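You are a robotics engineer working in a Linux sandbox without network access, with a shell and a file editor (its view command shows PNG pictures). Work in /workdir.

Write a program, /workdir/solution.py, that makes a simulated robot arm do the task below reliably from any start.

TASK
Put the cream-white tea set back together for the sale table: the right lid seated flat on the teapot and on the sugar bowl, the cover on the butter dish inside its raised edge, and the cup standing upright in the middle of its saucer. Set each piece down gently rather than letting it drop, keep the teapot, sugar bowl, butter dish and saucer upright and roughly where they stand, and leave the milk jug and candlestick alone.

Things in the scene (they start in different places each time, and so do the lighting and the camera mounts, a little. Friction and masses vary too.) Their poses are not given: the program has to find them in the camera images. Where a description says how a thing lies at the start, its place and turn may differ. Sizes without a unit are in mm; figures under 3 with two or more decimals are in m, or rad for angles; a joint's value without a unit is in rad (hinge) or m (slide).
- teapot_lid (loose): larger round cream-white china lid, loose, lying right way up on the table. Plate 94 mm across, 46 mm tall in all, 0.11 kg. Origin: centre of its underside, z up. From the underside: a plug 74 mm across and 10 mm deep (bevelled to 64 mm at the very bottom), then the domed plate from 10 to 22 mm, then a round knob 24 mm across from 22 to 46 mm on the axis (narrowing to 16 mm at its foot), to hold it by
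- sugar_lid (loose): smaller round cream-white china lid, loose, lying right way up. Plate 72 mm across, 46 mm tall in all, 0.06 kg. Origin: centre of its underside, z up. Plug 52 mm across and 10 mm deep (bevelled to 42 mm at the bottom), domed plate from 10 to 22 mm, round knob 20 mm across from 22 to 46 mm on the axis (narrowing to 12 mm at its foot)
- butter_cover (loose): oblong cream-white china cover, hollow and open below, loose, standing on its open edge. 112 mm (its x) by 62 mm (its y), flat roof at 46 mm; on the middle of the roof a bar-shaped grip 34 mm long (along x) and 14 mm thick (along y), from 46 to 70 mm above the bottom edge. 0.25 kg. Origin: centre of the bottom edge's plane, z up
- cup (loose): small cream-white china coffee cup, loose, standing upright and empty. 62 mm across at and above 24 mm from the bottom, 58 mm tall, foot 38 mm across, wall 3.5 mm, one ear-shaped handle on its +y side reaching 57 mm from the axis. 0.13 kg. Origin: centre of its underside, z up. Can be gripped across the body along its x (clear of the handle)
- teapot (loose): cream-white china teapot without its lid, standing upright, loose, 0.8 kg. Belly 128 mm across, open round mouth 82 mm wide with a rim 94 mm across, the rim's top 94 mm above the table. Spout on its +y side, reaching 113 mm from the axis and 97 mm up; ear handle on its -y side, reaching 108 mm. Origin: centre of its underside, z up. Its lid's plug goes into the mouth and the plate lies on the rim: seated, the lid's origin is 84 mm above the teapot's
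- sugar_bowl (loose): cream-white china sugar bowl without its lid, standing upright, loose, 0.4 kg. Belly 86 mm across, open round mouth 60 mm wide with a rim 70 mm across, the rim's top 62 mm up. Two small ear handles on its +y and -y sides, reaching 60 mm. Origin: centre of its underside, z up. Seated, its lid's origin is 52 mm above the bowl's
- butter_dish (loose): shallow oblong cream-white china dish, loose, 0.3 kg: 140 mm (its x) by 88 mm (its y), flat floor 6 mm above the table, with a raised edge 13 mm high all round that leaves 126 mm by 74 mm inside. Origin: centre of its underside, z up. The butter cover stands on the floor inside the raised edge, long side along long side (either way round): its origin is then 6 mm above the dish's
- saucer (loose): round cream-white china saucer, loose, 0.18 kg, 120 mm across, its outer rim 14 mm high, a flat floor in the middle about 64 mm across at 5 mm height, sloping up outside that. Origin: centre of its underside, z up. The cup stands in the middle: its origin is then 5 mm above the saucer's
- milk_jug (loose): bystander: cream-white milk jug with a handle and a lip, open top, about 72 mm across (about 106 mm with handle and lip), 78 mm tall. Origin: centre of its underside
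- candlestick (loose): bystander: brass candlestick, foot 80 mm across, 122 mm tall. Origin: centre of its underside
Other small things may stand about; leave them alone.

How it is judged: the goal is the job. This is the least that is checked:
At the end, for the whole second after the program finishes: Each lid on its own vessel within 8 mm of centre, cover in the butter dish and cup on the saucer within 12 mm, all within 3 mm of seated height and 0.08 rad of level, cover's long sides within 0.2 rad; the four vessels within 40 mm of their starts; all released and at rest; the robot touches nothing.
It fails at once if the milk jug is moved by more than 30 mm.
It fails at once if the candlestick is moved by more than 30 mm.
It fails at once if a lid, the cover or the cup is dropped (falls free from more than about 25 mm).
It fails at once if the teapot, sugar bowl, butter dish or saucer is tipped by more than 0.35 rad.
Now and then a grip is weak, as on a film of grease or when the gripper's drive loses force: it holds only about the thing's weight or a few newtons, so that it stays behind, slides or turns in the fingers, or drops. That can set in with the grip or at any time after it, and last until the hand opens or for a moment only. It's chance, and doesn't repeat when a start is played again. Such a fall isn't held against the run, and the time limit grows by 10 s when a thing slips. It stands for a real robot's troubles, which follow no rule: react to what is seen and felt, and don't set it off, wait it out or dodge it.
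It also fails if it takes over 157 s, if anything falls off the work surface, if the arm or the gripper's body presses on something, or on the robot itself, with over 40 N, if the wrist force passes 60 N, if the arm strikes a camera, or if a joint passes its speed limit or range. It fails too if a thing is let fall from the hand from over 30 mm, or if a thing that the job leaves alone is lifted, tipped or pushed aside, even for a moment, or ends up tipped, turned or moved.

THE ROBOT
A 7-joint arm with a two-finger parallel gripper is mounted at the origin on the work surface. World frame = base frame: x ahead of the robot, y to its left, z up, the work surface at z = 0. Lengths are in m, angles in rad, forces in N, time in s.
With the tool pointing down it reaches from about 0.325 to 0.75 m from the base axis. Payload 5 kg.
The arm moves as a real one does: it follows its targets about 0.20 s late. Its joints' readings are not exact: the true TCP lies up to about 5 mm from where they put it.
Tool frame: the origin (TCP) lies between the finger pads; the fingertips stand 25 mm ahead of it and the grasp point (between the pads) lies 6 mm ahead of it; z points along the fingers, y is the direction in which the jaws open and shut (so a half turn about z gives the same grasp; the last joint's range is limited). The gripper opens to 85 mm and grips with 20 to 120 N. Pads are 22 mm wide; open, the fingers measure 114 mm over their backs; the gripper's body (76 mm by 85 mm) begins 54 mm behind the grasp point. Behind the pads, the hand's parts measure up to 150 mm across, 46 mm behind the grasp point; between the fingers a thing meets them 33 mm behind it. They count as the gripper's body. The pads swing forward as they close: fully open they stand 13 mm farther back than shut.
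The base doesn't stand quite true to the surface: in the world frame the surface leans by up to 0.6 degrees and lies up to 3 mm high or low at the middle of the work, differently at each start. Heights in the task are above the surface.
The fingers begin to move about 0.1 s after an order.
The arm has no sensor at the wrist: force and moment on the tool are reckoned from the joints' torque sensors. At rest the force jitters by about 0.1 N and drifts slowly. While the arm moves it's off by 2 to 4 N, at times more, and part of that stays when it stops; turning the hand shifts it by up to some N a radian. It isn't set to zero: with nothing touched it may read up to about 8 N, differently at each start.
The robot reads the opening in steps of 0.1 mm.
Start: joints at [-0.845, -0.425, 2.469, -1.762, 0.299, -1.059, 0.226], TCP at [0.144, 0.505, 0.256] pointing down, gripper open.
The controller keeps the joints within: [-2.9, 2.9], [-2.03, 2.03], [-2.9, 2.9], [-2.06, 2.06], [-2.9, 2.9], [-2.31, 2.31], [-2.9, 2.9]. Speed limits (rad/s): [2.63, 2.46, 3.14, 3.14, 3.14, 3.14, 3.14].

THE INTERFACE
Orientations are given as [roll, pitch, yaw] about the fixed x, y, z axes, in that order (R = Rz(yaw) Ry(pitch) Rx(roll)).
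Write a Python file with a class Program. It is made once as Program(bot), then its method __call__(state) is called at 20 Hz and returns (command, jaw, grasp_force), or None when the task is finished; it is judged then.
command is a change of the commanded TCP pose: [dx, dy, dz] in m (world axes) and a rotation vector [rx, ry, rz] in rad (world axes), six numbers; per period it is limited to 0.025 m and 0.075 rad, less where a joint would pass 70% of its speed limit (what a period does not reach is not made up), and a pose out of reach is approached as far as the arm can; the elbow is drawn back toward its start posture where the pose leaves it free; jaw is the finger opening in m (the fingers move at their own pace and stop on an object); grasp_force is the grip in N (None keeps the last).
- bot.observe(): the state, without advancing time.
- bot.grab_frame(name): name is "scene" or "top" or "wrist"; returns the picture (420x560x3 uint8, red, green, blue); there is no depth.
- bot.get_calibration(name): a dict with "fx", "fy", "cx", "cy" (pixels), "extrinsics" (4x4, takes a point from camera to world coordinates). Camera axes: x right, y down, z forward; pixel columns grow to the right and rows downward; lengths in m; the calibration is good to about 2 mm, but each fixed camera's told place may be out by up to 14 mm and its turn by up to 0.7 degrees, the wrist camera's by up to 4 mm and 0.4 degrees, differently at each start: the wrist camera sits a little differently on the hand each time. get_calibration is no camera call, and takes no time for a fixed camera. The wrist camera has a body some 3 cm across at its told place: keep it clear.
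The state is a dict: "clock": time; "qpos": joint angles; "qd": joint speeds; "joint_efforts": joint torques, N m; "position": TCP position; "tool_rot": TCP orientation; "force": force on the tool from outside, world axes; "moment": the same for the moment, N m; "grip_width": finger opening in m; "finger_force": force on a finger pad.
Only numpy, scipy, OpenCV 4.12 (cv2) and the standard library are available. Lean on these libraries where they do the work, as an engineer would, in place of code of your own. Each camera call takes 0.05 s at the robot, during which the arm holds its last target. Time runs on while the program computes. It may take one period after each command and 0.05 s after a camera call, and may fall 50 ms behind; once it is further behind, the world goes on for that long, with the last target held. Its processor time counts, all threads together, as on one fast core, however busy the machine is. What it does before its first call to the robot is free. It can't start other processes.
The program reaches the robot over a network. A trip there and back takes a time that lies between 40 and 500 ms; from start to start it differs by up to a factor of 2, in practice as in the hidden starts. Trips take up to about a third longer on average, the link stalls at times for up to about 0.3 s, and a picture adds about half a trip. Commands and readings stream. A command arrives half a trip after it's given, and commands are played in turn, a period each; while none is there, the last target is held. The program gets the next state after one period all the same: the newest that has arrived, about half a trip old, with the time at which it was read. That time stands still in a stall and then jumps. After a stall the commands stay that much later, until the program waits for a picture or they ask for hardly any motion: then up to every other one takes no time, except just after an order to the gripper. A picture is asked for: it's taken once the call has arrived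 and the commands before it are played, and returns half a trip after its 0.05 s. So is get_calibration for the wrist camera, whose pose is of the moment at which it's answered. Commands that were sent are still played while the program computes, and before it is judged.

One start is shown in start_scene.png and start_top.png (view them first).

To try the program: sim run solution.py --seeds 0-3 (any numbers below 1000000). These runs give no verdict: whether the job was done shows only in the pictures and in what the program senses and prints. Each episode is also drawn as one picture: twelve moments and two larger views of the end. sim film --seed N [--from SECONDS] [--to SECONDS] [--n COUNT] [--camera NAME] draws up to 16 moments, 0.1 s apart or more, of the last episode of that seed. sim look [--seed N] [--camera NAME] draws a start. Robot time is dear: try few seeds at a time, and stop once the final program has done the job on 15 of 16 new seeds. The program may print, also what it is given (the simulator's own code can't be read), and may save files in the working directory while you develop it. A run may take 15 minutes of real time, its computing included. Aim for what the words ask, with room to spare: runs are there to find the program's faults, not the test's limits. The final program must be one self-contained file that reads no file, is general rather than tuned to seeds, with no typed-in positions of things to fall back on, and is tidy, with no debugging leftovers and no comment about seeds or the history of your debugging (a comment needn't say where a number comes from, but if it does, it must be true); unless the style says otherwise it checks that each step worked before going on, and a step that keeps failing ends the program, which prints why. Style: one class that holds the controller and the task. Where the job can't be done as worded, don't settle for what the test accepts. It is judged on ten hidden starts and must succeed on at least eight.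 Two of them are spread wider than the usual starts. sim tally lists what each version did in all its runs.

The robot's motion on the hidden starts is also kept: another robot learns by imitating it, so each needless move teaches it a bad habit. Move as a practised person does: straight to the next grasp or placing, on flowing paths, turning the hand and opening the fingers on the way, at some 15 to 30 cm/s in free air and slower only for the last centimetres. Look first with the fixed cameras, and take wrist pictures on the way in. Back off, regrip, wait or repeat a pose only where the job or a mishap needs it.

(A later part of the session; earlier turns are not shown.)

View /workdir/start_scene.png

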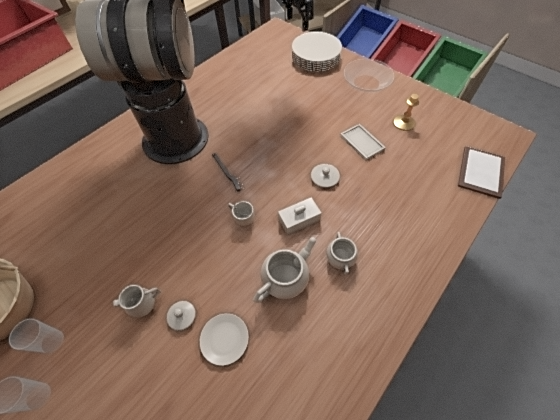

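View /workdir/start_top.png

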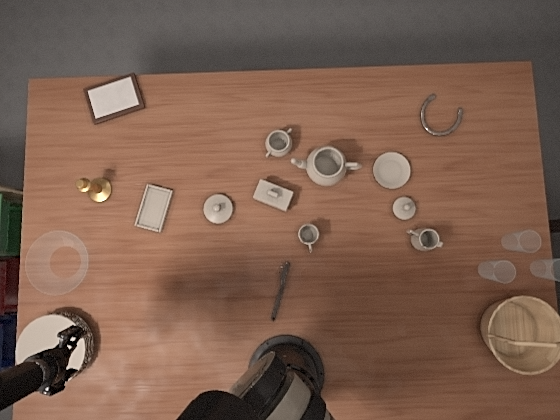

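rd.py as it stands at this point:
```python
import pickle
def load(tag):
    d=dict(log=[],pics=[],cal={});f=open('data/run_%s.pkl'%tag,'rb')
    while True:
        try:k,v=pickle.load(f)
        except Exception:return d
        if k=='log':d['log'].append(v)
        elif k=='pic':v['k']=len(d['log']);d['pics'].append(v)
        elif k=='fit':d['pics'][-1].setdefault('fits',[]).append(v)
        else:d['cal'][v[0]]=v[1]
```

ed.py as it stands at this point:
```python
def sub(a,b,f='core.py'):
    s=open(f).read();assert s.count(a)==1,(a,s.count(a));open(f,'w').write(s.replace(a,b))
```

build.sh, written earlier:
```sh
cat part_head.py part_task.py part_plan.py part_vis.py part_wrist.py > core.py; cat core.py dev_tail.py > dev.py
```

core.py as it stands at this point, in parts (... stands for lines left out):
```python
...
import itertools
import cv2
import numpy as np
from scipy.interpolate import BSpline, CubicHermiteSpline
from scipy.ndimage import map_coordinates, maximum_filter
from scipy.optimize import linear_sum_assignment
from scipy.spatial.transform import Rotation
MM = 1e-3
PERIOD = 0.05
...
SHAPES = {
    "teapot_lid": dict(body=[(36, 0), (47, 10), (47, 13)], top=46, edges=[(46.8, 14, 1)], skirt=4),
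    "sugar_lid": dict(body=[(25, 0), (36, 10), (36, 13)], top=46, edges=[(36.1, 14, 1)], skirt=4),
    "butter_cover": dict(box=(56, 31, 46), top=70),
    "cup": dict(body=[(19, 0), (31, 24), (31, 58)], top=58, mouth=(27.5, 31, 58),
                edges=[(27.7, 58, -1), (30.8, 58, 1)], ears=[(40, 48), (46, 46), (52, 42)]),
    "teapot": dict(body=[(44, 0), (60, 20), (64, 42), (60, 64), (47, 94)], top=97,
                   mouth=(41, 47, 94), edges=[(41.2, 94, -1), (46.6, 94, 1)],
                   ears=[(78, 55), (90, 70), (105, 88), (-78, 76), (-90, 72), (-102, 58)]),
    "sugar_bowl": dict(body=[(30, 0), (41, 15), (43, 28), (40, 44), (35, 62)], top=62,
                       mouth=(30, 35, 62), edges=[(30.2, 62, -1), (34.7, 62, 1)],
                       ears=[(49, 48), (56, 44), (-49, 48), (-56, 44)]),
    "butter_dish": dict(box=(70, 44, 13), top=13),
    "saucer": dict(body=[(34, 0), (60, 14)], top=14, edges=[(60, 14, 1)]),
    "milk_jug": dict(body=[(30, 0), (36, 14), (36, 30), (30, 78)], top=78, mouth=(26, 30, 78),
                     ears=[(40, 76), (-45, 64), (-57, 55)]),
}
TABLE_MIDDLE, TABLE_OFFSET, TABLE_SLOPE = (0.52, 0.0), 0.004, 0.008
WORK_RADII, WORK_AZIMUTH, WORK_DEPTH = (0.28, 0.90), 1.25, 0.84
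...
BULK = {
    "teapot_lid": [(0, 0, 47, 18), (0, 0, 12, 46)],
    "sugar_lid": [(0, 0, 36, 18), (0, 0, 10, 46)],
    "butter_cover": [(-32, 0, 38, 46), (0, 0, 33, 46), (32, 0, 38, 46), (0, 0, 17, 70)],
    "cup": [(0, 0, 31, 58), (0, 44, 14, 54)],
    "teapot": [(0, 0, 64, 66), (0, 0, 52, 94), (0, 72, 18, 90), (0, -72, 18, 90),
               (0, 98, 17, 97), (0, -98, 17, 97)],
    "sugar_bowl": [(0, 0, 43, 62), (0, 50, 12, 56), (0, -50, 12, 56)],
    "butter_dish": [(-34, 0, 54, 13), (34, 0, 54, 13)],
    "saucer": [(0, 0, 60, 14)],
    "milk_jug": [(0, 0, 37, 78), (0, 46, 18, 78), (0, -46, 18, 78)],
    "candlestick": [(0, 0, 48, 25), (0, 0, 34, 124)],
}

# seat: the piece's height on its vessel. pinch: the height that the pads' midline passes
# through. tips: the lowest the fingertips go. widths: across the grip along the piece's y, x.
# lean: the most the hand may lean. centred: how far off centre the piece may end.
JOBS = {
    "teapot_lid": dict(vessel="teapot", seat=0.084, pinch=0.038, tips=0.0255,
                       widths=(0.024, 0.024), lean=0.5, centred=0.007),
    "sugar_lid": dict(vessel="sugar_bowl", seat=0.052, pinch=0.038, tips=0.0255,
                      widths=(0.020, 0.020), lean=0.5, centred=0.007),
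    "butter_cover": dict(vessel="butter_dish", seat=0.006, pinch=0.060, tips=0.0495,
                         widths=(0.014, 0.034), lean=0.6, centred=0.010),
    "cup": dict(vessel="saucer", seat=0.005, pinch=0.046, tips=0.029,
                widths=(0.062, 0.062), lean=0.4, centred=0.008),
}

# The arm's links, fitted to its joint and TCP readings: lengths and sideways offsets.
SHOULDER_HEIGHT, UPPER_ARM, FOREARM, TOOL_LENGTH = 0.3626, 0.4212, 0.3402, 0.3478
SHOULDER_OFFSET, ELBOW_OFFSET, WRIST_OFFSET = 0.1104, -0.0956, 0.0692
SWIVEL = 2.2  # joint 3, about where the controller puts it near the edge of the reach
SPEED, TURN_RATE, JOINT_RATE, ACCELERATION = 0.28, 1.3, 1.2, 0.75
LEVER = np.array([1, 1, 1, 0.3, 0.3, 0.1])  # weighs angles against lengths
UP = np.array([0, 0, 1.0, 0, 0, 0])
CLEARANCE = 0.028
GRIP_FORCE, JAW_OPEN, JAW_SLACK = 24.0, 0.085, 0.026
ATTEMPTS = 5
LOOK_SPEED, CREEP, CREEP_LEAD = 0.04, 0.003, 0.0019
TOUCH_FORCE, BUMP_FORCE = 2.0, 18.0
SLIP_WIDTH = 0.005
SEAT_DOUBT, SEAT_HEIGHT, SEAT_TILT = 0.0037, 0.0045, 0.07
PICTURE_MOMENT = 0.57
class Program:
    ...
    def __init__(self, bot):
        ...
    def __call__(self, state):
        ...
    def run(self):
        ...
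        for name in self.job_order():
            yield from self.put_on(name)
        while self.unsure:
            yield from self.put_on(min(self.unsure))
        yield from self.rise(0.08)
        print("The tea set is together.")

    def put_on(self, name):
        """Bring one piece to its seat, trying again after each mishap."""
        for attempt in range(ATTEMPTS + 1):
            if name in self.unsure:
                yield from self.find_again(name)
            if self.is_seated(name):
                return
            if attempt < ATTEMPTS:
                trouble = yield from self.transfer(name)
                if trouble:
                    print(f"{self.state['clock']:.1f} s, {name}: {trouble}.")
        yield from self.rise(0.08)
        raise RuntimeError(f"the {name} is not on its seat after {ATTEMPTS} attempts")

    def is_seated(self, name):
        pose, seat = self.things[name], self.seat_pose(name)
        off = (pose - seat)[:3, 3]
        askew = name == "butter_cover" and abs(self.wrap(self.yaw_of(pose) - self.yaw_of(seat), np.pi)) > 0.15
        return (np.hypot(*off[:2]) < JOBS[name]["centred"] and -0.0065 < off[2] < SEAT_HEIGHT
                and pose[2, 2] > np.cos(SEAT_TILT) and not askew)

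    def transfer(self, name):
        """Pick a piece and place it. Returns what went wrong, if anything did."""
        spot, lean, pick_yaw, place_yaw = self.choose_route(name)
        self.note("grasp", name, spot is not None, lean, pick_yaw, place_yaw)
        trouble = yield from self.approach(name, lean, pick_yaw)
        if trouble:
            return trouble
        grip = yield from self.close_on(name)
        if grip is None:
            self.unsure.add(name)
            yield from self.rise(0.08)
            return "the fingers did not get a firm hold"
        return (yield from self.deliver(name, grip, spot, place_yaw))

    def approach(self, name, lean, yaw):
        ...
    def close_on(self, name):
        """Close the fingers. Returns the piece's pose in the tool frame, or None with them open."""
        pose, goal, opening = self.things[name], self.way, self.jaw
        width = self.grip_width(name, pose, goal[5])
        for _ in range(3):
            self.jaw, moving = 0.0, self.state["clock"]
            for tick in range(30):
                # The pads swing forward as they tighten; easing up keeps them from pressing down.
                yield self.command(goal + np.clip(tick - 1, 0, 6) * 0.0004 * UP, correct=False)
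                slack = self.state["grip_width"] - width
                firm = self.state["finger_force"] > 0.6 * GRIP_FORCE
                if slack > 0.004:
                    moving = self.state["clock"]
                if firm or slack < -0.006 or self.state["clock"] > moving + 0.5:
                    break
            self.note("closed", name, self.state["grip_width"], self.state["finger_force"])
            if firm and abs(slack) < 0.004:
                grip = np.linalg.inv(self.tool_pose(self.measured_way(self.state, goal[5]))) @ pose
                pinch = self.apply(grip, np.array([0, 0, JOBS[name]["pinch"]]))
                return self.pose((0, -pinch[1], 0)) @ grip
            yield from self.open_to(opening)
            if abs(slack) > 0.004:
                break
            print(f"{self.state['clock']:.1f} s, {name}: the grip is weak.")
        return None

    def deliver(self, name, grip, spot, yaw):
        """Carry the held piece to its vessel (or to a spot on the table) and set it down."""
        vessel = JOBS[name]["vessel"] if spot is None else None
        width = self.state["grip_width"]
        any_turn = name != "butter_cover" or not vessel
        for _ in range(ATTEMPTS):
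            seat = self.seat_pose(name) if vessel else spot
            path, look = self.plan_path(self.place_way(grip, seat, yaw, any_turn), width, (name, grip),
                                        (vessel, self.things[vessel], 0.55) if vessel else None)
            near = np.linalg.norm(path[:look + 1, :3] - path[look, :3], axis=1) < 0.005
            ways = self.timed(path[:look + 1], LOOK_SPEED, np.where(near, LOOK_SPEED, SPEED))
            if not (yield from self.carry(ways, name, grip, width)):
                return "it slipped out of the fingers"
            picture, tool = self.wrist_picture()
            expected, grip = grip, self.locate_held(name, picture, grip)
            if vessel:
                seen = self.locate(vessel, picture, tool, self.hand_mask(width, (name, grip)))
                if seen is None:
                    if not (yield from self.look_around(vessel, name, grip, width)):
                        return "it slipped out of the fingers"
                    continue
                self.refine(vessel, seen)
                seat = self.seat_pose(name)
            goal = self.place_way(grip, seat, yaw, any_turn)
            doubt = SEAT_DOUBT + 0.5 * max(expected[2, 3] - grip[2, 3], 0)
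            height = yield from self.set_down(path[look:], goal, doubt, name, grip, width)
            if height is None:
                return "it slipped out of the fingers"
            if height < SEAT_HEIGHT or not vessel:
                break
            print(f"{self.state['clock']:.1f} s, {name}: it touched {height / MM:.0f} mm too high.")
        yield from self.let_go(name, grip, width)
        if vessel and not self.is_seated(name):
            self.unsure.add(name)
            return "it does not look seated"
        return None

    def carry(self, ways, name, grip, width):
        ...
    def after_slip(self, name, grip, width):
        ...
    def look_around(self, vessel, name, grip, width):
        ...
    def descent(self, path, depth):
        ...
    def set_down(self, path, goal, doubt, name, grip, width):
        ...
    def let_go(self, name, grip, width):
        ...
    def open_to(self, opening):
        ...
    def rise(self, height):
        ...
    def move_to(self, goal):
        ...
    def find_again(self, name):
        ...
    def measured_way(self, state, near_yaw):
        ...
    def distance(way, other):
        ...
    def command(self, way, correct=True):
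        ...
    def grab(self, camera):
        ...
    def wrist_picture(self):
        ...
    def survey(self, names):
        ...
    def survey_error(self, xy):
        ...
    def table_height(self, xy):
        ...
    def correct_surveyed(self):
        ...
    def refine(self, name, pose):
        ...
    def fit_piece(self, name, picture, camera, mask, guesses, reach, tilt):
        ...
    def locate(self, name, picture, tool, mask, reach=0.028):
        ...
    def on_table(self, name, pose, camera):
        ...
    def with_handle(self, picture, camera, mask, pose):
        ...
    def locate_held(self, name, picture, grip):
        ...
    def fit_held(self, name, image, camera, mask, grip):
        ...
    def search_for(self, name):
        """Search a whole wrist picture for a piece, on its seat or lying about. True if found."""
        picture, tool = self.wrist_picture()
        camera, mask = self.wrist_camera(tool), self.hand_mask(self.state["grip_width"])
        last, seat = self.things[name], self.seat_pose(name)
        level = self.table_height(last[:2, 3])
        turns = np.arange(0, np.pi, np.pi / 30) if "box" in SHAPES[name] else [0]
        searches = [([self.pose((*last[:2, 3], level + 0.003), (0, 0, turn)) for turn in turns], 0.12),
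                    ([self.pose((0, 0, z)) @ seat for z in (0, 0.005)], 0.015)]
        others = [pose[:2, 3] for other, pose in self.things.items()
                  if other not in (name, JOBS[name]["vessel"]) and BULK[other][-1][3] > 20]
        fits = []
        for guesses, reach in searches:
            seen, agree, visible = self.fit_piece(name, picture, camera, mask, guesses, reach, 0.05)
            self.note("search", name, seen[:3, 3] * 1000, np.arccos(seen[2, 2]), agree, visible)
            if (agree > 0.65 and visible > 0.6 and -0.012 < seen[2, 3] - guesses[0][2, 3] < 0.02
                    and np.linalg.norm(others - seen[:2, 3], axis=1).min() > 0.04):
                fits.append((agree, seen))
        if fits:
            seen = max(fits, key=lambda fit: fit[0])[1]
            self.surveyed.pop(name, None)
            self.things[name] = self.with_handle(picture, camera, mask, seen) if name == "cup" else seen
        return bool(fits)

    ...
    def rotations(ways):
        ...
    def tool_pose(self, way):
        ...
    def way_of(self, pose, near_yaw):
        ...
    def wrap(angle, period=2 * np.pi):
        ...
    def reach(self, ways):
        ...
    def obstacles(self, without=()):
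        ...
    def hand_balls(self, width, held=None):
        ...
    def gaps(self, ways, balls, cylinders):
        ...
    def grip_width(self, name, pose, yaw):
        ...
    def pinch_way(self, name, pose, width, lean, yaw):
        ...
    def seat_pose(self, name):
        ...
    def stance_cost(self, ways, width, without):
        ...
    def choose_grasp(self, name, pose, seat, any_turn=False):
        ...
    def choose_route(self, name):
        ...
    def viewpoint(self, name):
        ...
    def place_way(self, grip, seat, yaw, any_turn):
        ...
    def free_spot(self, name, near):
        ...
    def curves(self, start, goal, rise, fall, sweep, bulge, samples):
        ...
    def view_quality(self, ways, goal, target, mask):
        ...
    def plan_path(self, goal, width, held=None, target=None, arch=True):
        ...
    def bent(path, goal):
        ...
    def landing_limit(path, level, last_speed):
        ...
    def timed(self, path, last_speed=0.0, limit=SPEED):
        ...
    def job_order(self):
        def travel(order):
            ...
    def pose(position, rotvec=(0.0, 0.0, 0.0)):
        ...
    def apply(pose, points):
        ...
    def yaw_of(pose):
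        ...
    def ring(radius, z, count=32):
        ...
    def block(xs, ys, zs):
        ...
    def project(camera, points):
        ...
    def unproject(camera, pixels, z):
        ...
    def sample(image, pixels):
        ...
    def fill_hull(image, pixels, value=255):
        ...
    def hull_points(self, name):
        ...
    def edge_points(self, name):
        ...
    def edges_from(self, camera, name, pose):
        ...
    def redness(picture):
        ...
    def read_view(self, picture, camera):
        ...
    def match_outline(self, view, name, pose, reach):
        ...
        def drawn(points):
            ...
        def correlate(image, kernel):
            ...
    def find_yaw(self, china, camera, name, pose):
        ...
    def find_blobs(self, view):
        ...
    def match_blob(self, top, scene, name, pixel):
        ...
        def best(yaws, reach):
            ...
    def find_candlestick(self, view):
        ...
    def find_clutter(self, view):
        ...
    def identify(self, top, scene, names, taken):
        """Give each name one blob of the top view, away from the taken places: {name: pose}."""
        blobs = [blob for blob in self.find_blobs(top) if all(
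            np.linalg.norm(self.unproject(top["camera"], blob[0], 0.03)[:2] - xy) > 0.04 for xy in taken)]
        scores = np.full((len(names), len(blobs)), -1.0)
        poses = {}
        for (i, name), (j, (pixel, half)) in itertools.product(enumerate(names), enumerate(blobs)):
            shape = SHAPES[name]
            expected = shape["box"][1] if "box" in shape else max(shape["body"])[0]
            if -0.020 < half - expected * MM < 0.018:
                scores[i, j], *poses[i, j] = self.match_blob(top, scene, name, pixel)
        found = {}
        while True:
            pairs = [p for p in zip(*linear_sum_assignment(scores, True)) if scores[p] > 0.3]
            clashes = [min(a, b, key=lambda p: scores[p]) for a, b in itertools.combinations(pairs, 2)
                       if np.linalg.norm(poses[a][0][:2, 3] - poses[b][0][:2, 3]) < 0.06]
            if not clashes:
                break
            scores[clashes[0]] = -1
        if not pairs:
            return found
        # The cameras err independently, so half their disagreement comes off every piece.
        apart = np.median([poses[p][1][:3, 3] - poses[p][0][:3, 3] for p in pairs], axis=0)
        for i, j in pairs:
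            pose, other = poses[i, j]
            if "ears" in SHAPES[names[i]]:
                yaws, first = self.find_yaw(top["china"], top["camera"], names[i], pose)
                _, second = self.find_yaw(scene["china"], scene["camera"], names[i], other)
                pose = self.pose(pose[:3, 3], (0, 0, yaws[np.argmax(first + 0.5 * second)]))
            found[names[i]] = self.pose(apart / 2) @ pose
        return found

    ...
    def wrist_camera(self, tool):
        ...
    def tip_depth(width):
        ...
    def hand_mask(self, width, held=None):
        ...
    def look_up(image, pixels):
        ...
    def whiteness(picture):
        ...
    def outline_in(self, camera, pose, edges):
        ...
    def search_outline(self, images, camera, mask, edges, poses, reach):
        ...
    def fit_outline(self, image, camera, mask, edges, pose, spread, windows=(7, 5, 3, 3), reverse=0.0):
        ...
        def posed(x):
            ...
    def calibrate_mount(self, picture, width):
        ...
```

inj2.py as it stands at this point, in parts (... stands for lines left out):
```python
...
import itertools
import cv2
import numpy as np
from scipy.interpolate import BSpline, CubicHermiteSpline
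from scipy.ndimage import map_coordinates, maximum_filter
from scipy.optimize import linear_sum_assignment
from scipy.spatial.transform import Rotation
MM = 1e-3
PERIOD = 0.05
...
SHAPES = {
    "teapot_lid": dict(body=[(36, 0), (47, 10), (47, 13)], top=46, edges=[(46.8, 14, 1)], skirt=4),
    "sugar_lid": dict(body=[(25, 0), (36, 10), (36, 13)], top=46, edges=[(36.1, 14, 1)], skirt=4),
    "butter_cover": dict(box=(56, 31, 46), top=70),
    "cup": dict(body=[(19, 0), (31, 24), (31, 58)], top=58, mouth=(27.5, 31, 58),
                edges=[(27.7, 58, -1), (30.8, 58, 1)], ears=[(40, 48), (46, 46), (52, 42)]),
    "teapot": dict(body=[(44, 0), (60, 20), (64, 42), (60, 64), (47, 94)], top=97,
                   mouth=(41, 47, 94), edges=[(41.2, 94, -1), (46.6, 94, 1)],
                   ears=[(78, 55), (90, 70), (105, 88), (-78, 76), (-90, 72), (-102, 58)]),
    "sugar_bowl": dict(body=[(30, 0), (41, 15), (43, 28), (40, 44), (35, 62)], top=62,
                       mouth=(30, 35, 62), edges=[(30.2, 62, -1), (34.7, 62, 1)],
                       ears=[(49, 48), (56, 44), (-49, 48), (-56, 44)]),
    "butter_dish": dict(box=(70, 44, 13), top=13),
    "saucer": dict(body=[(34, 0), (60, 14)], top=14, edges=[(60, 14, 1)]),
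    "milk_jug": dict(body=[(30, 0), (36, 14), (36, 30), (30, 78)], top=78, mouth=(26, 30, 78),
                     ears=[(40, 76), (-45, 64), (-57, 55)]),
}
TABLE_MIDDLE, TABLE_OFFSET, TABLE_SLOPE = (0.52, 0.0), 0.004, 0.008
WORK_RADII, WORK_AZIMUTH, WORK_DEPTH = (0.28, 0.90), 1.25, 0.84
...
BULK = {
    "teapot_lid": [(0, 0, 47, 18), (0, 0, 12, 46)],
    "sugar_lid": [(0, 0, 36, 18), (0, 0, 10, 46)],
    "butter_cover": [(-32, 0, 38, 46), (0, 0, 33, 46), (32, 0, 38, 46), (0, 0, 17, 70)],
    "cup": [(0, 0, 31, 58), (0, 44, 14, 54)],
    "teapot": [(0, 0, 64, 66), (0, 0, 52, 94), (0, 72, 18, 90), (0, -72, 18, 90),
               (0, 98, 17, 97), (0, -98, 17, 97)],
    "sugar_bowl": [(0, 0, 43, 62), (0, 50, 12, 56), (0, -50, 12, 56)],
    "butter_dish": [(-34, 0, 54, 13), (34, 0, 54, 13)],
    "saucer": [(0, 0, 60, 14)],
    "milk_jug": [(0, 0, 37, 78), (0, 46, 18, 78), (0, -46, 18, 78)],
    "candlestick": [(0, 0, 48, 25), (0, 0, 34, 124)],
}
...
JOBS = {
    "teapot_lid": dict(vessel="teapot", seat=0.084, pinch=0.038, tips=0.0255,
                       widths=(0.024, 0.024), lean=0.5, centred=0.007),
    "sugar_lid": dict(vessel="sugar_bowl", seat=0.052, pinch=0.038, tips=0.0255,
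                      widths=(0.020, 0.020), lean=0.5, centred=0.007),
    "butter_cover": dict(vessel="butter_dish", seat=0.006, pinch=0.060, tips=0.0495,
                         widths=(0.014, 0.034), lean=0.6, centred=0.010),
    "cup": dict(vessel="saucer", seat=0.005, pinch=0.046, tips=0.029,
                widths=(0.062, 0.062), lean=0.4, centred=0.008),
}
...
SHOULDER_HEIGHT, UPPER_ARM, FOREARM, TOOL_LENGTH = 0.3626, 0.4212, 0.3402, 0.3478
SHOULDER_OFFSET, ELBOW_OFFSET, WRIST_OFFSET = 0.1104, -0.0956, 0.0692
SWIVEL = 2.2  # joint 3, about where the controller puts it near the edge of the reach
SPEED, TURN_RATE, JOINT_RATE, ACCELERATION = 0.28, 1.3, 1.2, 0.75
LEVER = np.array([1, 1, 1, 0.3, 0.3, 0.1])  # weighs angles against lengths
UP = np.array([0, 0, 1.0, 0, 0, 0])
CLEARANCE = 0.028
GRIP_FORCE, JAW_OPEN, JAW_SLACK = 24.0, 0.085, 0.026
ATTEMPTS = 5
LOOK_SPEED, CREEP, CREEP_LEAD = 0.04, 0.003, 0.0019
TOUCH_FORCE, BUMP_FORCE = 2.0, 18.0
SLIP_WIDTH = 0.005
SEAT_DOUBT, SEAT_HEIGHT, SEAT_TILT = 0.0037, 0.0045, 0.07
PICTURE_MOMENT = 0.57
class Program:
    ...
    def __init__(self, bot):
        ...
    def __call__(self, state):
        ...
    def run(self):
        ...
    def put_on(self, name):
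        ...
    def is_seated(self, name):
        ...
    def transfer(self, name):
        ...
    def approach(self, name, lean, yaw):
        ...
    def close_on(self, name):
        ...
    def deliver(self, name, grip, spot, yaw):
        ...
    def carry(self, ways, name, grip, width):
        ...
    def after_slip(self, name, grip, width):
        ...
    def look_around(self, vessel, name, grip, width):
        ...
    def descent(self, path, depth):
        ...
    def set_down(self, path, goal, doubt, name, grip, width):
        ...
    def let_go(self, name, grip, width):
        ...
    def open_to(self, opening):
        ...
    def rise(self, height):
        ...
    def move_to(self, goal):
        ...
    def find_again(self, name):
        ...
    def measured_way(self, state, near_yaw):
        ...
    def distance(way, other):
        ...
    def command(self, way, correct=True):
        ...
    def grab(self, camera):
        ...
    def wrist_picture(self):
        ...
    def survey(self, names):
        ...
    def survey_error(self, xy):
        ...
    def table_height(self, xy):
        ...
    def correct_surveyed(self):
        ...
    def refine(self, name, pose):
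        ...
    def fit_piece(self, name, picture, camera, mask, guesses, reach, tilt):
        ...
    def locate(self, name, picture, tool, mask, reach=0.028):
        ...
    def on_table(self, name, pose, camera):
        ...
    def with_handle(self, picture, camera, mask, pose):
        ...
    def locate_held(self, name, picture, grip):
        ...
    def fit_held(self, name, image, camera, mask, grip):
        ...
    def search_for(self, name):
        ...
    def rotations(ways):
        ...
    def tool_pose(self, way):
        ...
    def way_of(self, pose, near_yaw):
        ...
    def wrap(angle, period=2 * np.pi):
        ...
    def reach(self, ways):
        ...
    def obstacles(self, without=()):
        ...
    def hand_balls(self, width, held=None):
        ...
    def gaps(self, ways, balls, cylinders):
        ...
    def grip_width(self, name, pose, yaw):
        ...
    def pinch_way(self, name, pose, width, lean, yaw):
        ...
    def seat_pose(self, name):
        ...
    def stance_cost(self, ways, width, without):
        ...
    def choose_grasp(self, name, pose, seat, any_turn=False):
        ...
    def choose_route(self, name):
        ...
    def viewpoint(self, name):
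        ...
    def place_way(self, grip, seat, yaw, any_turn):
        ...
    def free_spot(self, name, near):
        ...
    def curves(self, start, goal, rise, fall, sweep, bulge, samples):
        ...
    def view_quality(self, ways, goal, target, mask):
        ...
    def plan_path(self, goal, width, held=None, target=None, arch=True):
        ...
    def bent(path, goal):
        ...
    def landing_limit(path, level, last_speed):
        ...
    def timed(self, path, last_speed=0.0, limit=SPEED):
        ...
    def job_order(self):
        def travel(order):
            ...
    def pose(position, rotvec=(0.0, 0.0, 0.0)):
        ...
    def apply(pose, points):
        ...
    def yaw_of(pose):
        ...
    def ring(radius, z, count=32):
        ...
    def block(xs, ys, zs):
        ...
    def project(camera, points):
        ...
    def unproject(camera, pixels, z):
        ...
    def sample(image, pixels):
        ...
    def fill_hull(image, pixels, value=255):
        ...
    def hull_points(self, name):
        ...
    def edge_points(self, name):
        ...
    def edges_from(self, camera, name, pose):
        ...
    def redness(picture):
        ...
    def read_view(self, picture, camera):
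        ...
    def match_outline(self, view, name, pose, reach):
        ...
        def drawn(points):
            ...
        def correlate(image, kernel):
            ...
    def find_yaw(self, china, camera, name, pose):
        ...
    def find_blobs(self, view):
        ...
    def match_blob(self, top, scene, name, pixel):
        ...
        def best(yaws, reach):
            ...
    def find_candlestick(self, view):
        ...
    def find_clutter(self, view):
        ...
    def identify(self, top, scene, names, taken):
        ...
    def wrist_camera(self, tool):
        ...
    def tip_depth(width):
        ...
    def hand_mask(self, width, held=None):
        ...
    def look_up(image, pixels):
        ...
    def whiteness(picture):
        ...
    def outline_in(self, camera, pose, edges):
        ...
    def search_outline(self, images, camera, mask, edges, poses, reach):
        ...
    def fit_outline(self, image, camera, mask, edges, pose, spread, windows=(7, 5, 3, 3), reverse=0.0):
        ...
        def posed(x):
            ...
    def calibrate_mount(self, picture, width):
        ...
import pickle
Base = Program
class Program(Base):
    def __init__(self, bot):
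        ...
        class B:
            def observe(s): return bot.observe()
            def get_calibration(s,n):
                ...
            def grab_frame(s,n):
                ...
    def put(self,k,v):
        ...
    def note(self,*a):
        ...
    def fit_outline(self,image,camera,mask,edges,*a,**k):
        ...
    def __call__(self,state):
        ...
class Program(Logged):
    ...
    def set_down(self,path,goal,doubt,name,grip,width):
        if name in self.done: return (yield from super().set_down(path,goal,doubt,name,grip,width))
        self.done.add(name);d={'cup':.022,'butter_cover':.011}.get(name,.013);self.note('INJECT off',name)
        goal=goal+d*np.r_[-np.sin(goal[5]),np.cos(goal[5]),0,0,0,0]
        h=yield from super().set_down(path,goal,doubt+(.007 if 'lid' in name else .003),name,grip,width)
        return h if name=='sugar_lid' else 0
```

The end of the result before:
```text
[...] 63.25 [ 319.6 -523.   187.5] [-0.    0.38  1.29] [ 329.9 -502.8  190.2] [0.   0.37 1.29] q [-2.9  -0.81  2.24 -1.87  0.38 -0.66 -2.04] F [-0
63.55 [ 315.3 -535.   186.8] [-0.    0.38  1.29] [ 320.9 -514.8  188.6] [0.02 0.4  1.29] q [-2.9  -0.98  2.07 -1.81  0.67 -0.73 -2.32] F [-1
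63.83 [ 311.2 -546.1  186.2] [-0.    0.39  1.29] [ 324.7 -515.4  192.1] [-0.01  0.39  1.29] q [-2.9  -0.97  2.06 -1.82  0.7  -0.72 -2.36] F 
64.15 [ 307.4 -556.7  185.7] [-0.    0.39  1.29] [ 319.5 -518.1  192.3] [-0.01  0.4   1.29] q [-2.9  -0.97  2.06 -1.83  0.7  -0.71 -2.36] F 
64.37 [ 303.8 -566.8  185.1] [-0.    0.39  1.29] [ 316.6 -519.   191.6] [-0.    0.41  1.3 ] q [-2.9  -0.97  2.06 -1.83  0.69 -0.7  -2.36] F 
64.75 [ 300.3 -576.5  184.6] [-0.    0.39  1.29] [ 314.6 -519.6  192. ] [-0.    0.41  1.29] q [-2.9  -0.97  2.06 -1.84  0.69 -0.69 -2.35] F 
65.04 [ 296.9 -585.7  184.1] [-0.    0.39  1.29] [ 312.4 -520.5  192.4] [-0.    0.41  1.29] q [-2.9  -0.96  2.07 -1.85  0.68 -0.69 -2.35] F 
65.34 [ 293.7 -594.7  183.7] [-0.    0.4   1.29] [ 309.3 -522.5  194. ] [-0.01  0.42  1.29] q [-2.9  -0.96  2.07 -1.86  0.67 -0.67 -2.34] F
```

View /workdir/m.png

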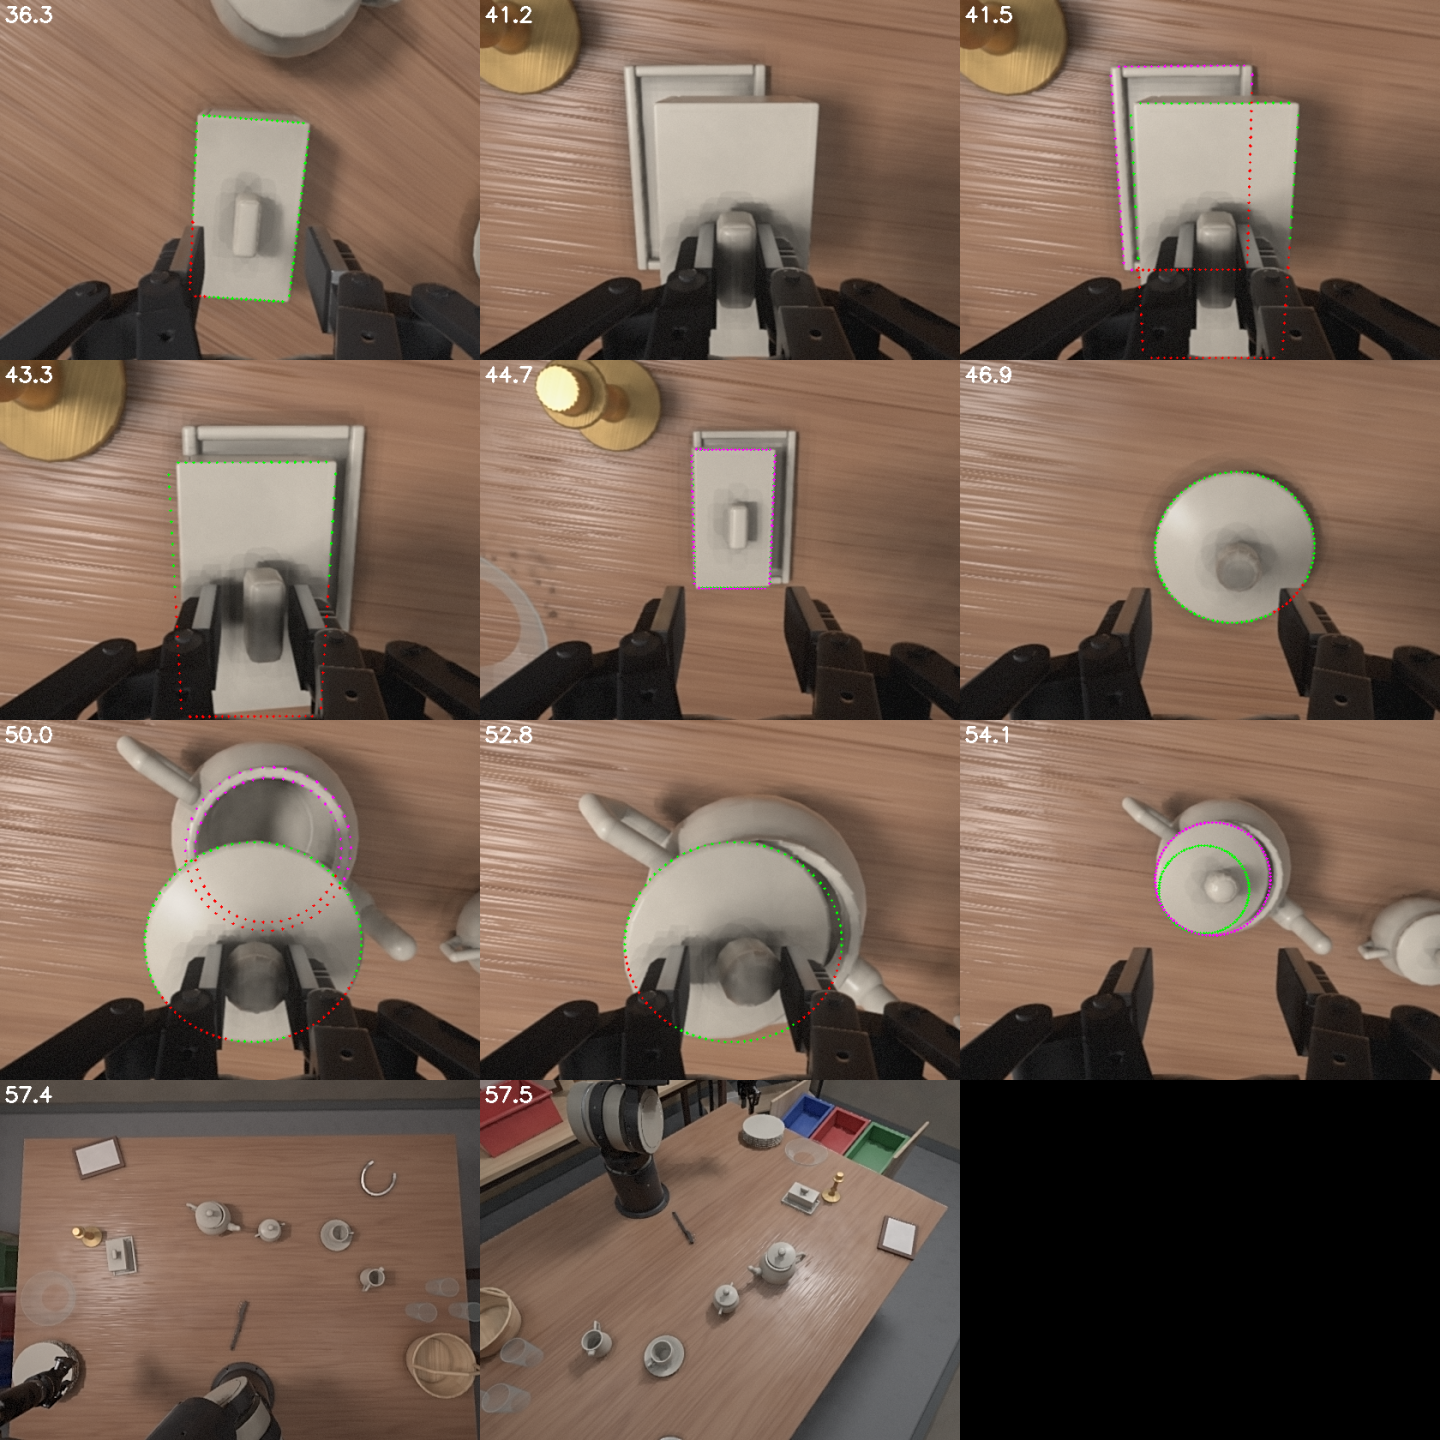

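```bash
cd /workdir && cat tsurvey.py | head -30; cat > t7.py <<'E'
import rd,sys,pickle,os,glob
exec(open('core.py').read())
np.set_printoptions(precision=2,suppress=True,linewidth=190)
p=Program(None);d=rd.load('53668');x=d['pics'][25];p.lens=d['cal']['wrist'];p.mount=x['mount'];cam=x['fits'][0][3]
seat=d['pics'][23]['fits'][-1][2][0]@p.pose((0,0,.084));mask=p.hand_mask(.05)
import time;t=time.process_time()
G=[seat]+[seat@p.pose((0,0,.003),t*np.array([np.cos(a),np.sin(a),0])) for t in (.15,.3) for a in np.arange(8)*np.pi/4]
s,a,v=p.fit_piece('teapot_lid',x['im'],cam,mask,G,.02,.05);print((s-seat)[:3,3]*1e3,np.arccos(s[2,2]),a,v,time.process_time()-t)
im=cv2.resize(x['im'][60:300,160:400,::-1],None,fx=3,fy=3)
for u in p.outline_in(cam,s,p.edges_from(cam,'teapot_lid',s))[0]:cv2.circle(im,tuple(((u-(160,60)+.5)*3).astype(int)),1,(0,255,0),-1)
cv2.imwrite('m.png',im)
S={}
for f in glob.glob('data/run_*'):
    d=rd.load(f[9:14])
    try:top,sc=(p.read_view(d['pics'][i]['im'],d['cal'][n]) for i,n in ((1,'top'),(2,'scene')))
    except Exception:continue
    F=p.identify(top,sc,list(SHAPES),[])
    for px,h in p.find_blobs(top):
        xy=p.unproject(top['camera'],px,.03)[:2];n=min(F,key=lambda n:np.linalg.norm(F[n][:2,3]-xy));dist=np.linalg.norm(F[n][:2,3]-xy)
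        if dist<.03:S.setdefault(n,[]).append(p.match_blob(top,sc,n,px)[0])
        else:S.setdefault('false',[]).append(max(p.match_blob(top,sc,n,px)[0] for n in JOBS))
for n in S:print(n,np.sort(S[n])[[0,1,2,-3,-2,-1]])
E
python3 t7.py
```

View /workdir/m.png

```text
import pickle,glob,time,sys
exec(open('part_head.py').read()+'\nclass Program:\n'+open('part_vis.py').read())
cv2.setNumThreads(1)
p=Program();p.hulls={n:p.hull_points(n) for n in SHAPES}
D=[pickle.load(open(f,'rb')) for f in sorted(glob.glob('data/p0*'))]
cal={n:dict(D[0][n+'_cal']) for n in ('top','scene')}
for n in cal:
    E=np.array([d[n+'_cal']['extrinsics'] for d in D]);M=E.mean(0);M[:3,:3]=Rotation.from_matrix(E[:,:3,:3]).mean().as_matrix();cal[n]['extrinsics']=M
for i in range(100,140):
    D.append({**{n:cv2.imread('looks/%s_%d.png'%(n,i))[...,::-1].copy() for n in cal},**{n+'_cal':cal[n] for n in cal}})
out=[];out2=[]
for k,d in enumerate(D):
    t=time.process_time()
    top,sc=(p.read_view(d[n],d[n+'_cal']) for n in ('top','scene'))
    F=p.identify(top,sc,list(SHAPES));c=p.find_candlestick(top);c=[] if c is None else [c]
    print(k,'%.2fs'%(time.process_time()-t),len(p.find_blobs(top)),len(c),' '.join('%s %.2f'%(n[:9],F[n][0]) for n in F))
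    im=d['top'][...,::-1].copy()
    for n,(s,T) in F.items():
        px=p.project(top['camera'],p.apply(T,p.hulls[n]));cv2.polylines(im,[cv2.convexHull(px.round().astype(np.int32))],True,(0,255,0))
        for y,z in SHAPES[n].get('ears',[]):cv2.circle(im,tuple(p.project(top['camera'],p.apply(T,np.array([0,y,z])*MM)).round().astype(int)),1,(255,0,0),-1)
        cv2.putText(im,{'teapot_lid':'TL','sugar_lid':'sl','butter_cover':'cov','butter_dish':'dish','sugar_bowl':'bowl','milk_jug':'jug'}.get(n,n),tuple((px.min(0)-[0,2]).astype(int)),0,.4,(0,255,255))
    for x in c:cv2.circle(im,tuple(p.project(top['camera'],np.r_[x,0]).round().astype(int)),14,(0,0,255))
    cv2.putText(im,str(k),(85,100),0,.5,(255,255,255))
    out.append(im[85:290,70:490]);out2.append(((top['china']+1)*127).astype(np.uint8)[85:290,70:490])
for j in range(2):cv2.imwrite('m%d.png'%j,np.vstack([np.hstack(out[j*28+i*4:j*28+i*4+4]) for i in range(7)]))
cv2.imwrite('m.png',np.vstack([np.hstack(out2[i*4:i*4+4]) for i in range(7)]))
[-2.33 11.34  0.54] 0.1915815239440364 0.9270833333333334 1.0 0.09231239899999988
sugar_bowl [1.   1.14 1.27 1.41 1.42 1.44]
butter_dish [1.22 1.3  1.36 1.44 1.45 1.46]
teapot [1.24 1.25 1.27 1.43 1.43 1.44]
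saucer [1.4  1.42 1.42 1.47 1.47 1.51]
butter_cover [1.04 1.04 1.04 1.33 1.37 1.4 ]
teapot_lid [1.4  1.42 1.44 1.46 1.47 1.49]
milk_jug [1.13 1.14 1.16 1.3  1.37 1.38]
false [0.18 0.2  0.24 0.45 0.47 0.49]
cup [1.11 1.12 1.14 1.36 1.38 1.39]
sugar_lid [1.37 1.39 1.39 1.44 1.44 1.45]
```

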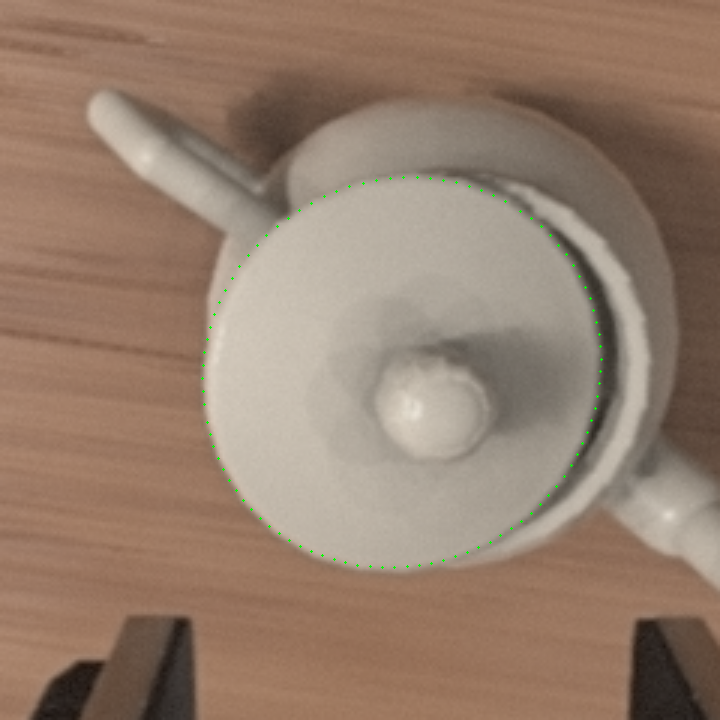

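```bash
cd /workdir && python3 - <<'E'
from ed import sub
s=open('core.py').read();a=s.index('    def put_on');b=s.index('    def transfer')
s=s[:a]+'''    def put_on(self, name):
        """Bring one piece to its seat, trying again after each mishap."""
        for _ in range(ATTEMPTS):
            if name in self.unsure:
                yield from self.find_again(name)
                if self.is_seated(name, SEAT_HEIGHT / 2):
                    return
            trouble = yield from self.transfer(name)
            if trouble:
                print(f"{self.state['clock']:.1f} s, {name}: {trouble}.")
            elif self.is_seated(name):
                return
        yield from self.rise(0.08)
        raise RuntimeError(f"the {name} is not on its seat after {ATTEMPTS} attempts")

    def is_seated(self, name, too_high=SEAT_HEIGHT):
        pose, seat = self.things[name], self.seat_pose(name)
        off = (pose - seat)[:3, 3]
        turn = self.wrap(self.yaw_of(pose) - self.yaw_of(seat), np.pi) * ("box" in SHAPES[name])
        return (np.hypot(*off[:2]) < JOBS[name]["centred"] and -0.0065 < off[2] < too_high
                and pose[2, 2] > np.cos(SEAT_TILT) and abs(turn) < 0.1)

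'''+s[b:]
open('core.py','w').write(s)
sub('''        if vessel and not self.is_seated(name):''','''        if vessel and (name in self.unsure or not self.is_seated(name)):''')
sub("lean=0.6, centred=0.010","lean=0.6, centred=0.005")
s=open('core.py').read();open('core.py','w').write(s.replace("centred=0.007","centred=0.006").replace("centred=0.008","centred=0.007"))
sub("if scores[p] > 0.3]","if scores[p] > 0.55]")
sub('''                return self.pose((0, -pinch[1], 0)) @ grip
''','''                # The pads centre the piece and set it square between them.
                square = np.cross(grip[:3, 2], grip[:3, 2] * (1, 0, 1))
                return self.pose(pinch * (1, 0, 1), square) @ self.pose(-pinch) @ grip
''')
sub('''        searches = [([self.pose((*last[:2, 3], level + 0.003), (0, 0, turn)) for turn in turns], 0.12),
                    ([self.pose((0, 0, z)) @ seat for z in (0, 0.005)], 0.015)]
''','''        lying = [self.pose((*last[:2, 3], level + 0.003), (0, 0, turn)) for turn in turns]
        askew = [seat @ self.pose((0, 0, 0.003), tilt / MM) for angle in (0.15, 0.3)
                 for tilt in self.ring(angle, 0, 8)]
        searches = [(lying, 0.12, 0.0), ([seat], 0.015, 0.0), (askew, 0.025, 0.1)]
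''')
sub("for guesses, reach in searches:","for guesses, reach, handicap in searches:")
sub("fits.append((agree, seen))","fits.append((agree - handicap, seen))")
E
sh build.sh; sed -n '/^Logged/,$p' inj2.py > inj2_tail.py; sed -i "s/if name in self.done:/if name in self.done or name in ('cup','sugar_lid'):/" inj2_tail.py; cat dev.py inj2_tail.py > inj2.py; sim run inj2.py --seeds 14-14
```

```text
seed 14: ran (72.41 s, 0.91 s of it while the program computed)
  peaks (forces smoothed over 0.04 s; joint_speed as a share of its limit): {'wrist_N': 37.74, 'joint_speed': 0.35}
  printed:
    tag 99843
      0.6 cost 3.794
      0.6 grasp butter_cover False 0.300 -0.665 -1.451
      4.4 locate butter_cover [  1.37  -13.698  -2.456] -2.456 -0.034 1.000 1.000
      6.0 closed butter_cover 0.033 24.553
      8.1 held butter_cover [ 0.004  0.246 -0.38 ] [-0.002 -0.     0.002] 0.886 0.795
      8.1 locate butter_dish [-1.296 -3.273 -1.144] -3.283 0.015 1.000 0.580
      8.1 INJECT off butter_cover
      9.7 touch [0.483 0.422 7.842] 6.638
     10.2 seat butter_cover [10.838  1.221  8.036] 0.001 0.500 0.705
    10.2 s, butter_cover: it does not look seated.
     11.7 search butter_cover [688.336 173.886   5.925] 0.022 1.000 1.000
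     11.7 search butter_cover [688.317 173.817   6.114] 0.022 1.000 1.000
     11.7 search butter_cover [686.575 180.389   5.056] 0.132 0.727 1.000
     11.7 cost 1.299
     11.7 grasp butter_cover False 0.000 0.145 0.135
     14.2 locate butter_cover [-1.68   0.51  -1.648] 4.277 -0.002 0.823 0.898
     15.4 closed butter_cover 0.022 14.618
    16.7 s, butter_cover: the fingers did not get a firm hold.
     16.9 search butter_cover [686.01  169.823   5.719] 0.008 1.000 0.875
     16.9 search butter_cover [686.274 169.68    6.084] 0.013 1.000 0.875
     16.9 search butter_cover [683.309 165.616   3.249] 0.122 0.756 0.886
     16.9 cost 0.506
     16.9 grasp butter_cover False 0.000 0.125 0.135
     17.8 locate butter_cover [ 0.188  1.28  -1.928] 3.790 0.004 0.789 0.807
     19.1 closed butter_cover 0.027 19.394
    20.3 s, butter_cover: the fingers did not get a firm hold.
     20.7 pic 0.408 13.722
     20.9 search butter_cover [687.541 164.969   7.202] 0.015 0.974 0.875
     20.9 search butter_cover [687.945 164.852   7.708] 0.012 0.987 0.875
     20.9 search butter_cover [684.594 161.121   4.276] 0.131 0.838 0.909
     20.9 cost 0.430
     20.9 grasp butter_cover False 0.000 0.104 0.135
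     21.8 locate butter_cover [-0.539  0.532 -3.537] 4.170 -0.005 0.900 0.795
     23.1 closed butter_cover 0.026 20.134
    24.3 s, butter_cover: the fingers did not get a firm hold.
     24.5 search butter_cover [687.956 159.962   7.002] 0.024 0.975 0.898
     24.5 search butter_cover [688.44  159.968   7.588] 0.016 0.962 0.898
     24.5 search butter_cover [683.257 159.424   2.484] 0.126 0.812 0.909
     24.5 cost 0.343
     24.5 grasp butter_cover False 0.000 0.081 0.135
     25.4 locate butter_cover [ 0.423  1.39  -1.61 ] 5.393 0.003 0.859 0.807
     26.8 closed butter_cover 0.014 32.870
     27.9 held butter_cover [ 0.873  0.2   -2.416] [-0.001  0.008 -0.001] 0.891 0.523
     27.9 locate butter_dish [ 0.173  1.69  -0.111] -2.929 -0.053 0.409 0.500
     29.0 locate butter_dish [ -0.121 -11.929  -2.474] -5.291 -0.052 0.971 0.398
     29.7 held butter_cover [ 0.439  0.114 -0.723] [-0.     0.008 -0.001] 0.978 0.523
     29.7 locate butter_dish [ 1.779  2.501 -0.927] -4.639 -0.002 1.000 0.432
     31.5 touch [0.521 0.627 5.885] 3.946
    31.5 s, butter_cover: it touched 6 mm too high.
     32.7 held butter_cover [0.001 0.056 0.178] [-0.     0.007  0.   ] 1.000 0.523
     32.7 locate butter_dish [ 0.119 -0.638 -0.429] -4.401 0.002 1.000 0.341
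     34.5 touch [0.177 0.142 4.117] 3.471
     34.9 seat butter_cover [ 0.468 -0.262  4.116] 0.000 0.750 0.455
     34.9 cost 0.000
     34.9 grasp sugar_lid False -0.000 0.081 0.081
     37.0 locate sugar_lid [-3.109  3.001 -1.59 ] -3.915 0.000 1.000 0.865
     38.5 closed sugar_lid 0.019 23.444
     41.2 held sugar_lid [-0.066  0.402 -0.97 ] [-0.002  0.007  0.   ] 0.934 0.635
     41.2 locate sugar_bowl [ 3.244 -1.794 -0.018] -3.103 -0.000 1.000 0.625
     44.8 touch [-0.046  0.012 -1.417] -2.538
     45.5 pic 0.283 0.702
     45.5 seat sugar_lid [-0.208 -2.551 -1.453] 0.000 0.800 0.677
     45.5 cost 0.000
     45.5 grasp teapot_lid False -0.000 0.081 0.081
     47.4 locate teapot_lid [ 2.013 -1.189 -1.202] -4.101 -0.000 1.000 0.906
     48.8 closed teapot_lid 0.023 23.031
     51.5 held teapot_lid [ 0.471  0.401 -0.735] [-0.002  0.022  0.   ] 0.985 0.698
     51.5 locate teapot [-3.694  0.342  2.714] -1.258 0.000 0.836 0.573
     51.5 INJECT off teapot_lid
     53.0 touch [ 0.226  0.08  12.733] 10.975
     53.5 seat teapot_lid [-0.721 12.993 12.719] 0.001 0.246 0.719
    53.5 s, teapot_lid: it does not look seated.
     54.8 search teapot_lid [ 668.337 -190.92     0.575] 0.002 0.208 1.000
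     54.8 search teapot_lid [ 648.827 -182.284   80.35 ] 0.020 0.719 1.000
     54.8 search teapot_lid [ 650.476 -181.482   84.649] 0.161 0.885 1.000
     54.8 cost 0.161
     54.8 grasp teapot_lid False -0.000 0.081 0.081
     56.1 pic 0.333 40.775
     56.3 locate teapot_lid [ 1.584 -0.068  2.245] 86.894 0.000 0.885 0.906
     57.7 closed teapot_lid 0.023 23.136
     59.2 held teapot_lid [0.492 0.094 2.138] [-0.     0.022  0.   ] 0.970 0.698
     59.2 locate teapot [-1.001  2.129  1.341] -1.802 0.000 0.860 0.521
     61.3 touch [ 0.058 -0.048  2.921] 1.778
     61.8 seat teapot_lid [ 0.099 -0.148  2.909] 0.001 0.757 0.729
     61.8 cost 2.164
     61.8 grasp cup False -0.250 -1.319 -1.319
     64.1 locate cup [-2.203  5.442  0.506] -1.883 -0.000 0.990 1.000
     64.1 handle 1.6036549 0.000
     65.5 closed cup 0.061 20.646
     67.2 held cup [ 0.472  0.026 -0.316] [ 0.    -0.001  0.   ] 0.914 0.365
     67.2 locate saucer [ 1.984  0.311 -0.275] -2.306 -0.000 1.000 0.635
     69.6 touch [-0.093 -0.079  1.469] 0.642
     70.0 seat cup [-0.033 -0.071  1.522] 0.000 1.000 0.698
    The tea set is together.
    trim [-0. -0. -0. -0.  0. -0.]
seed 14 drawn, picture: /workdir/pics/film_36_14.png
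1 run
```

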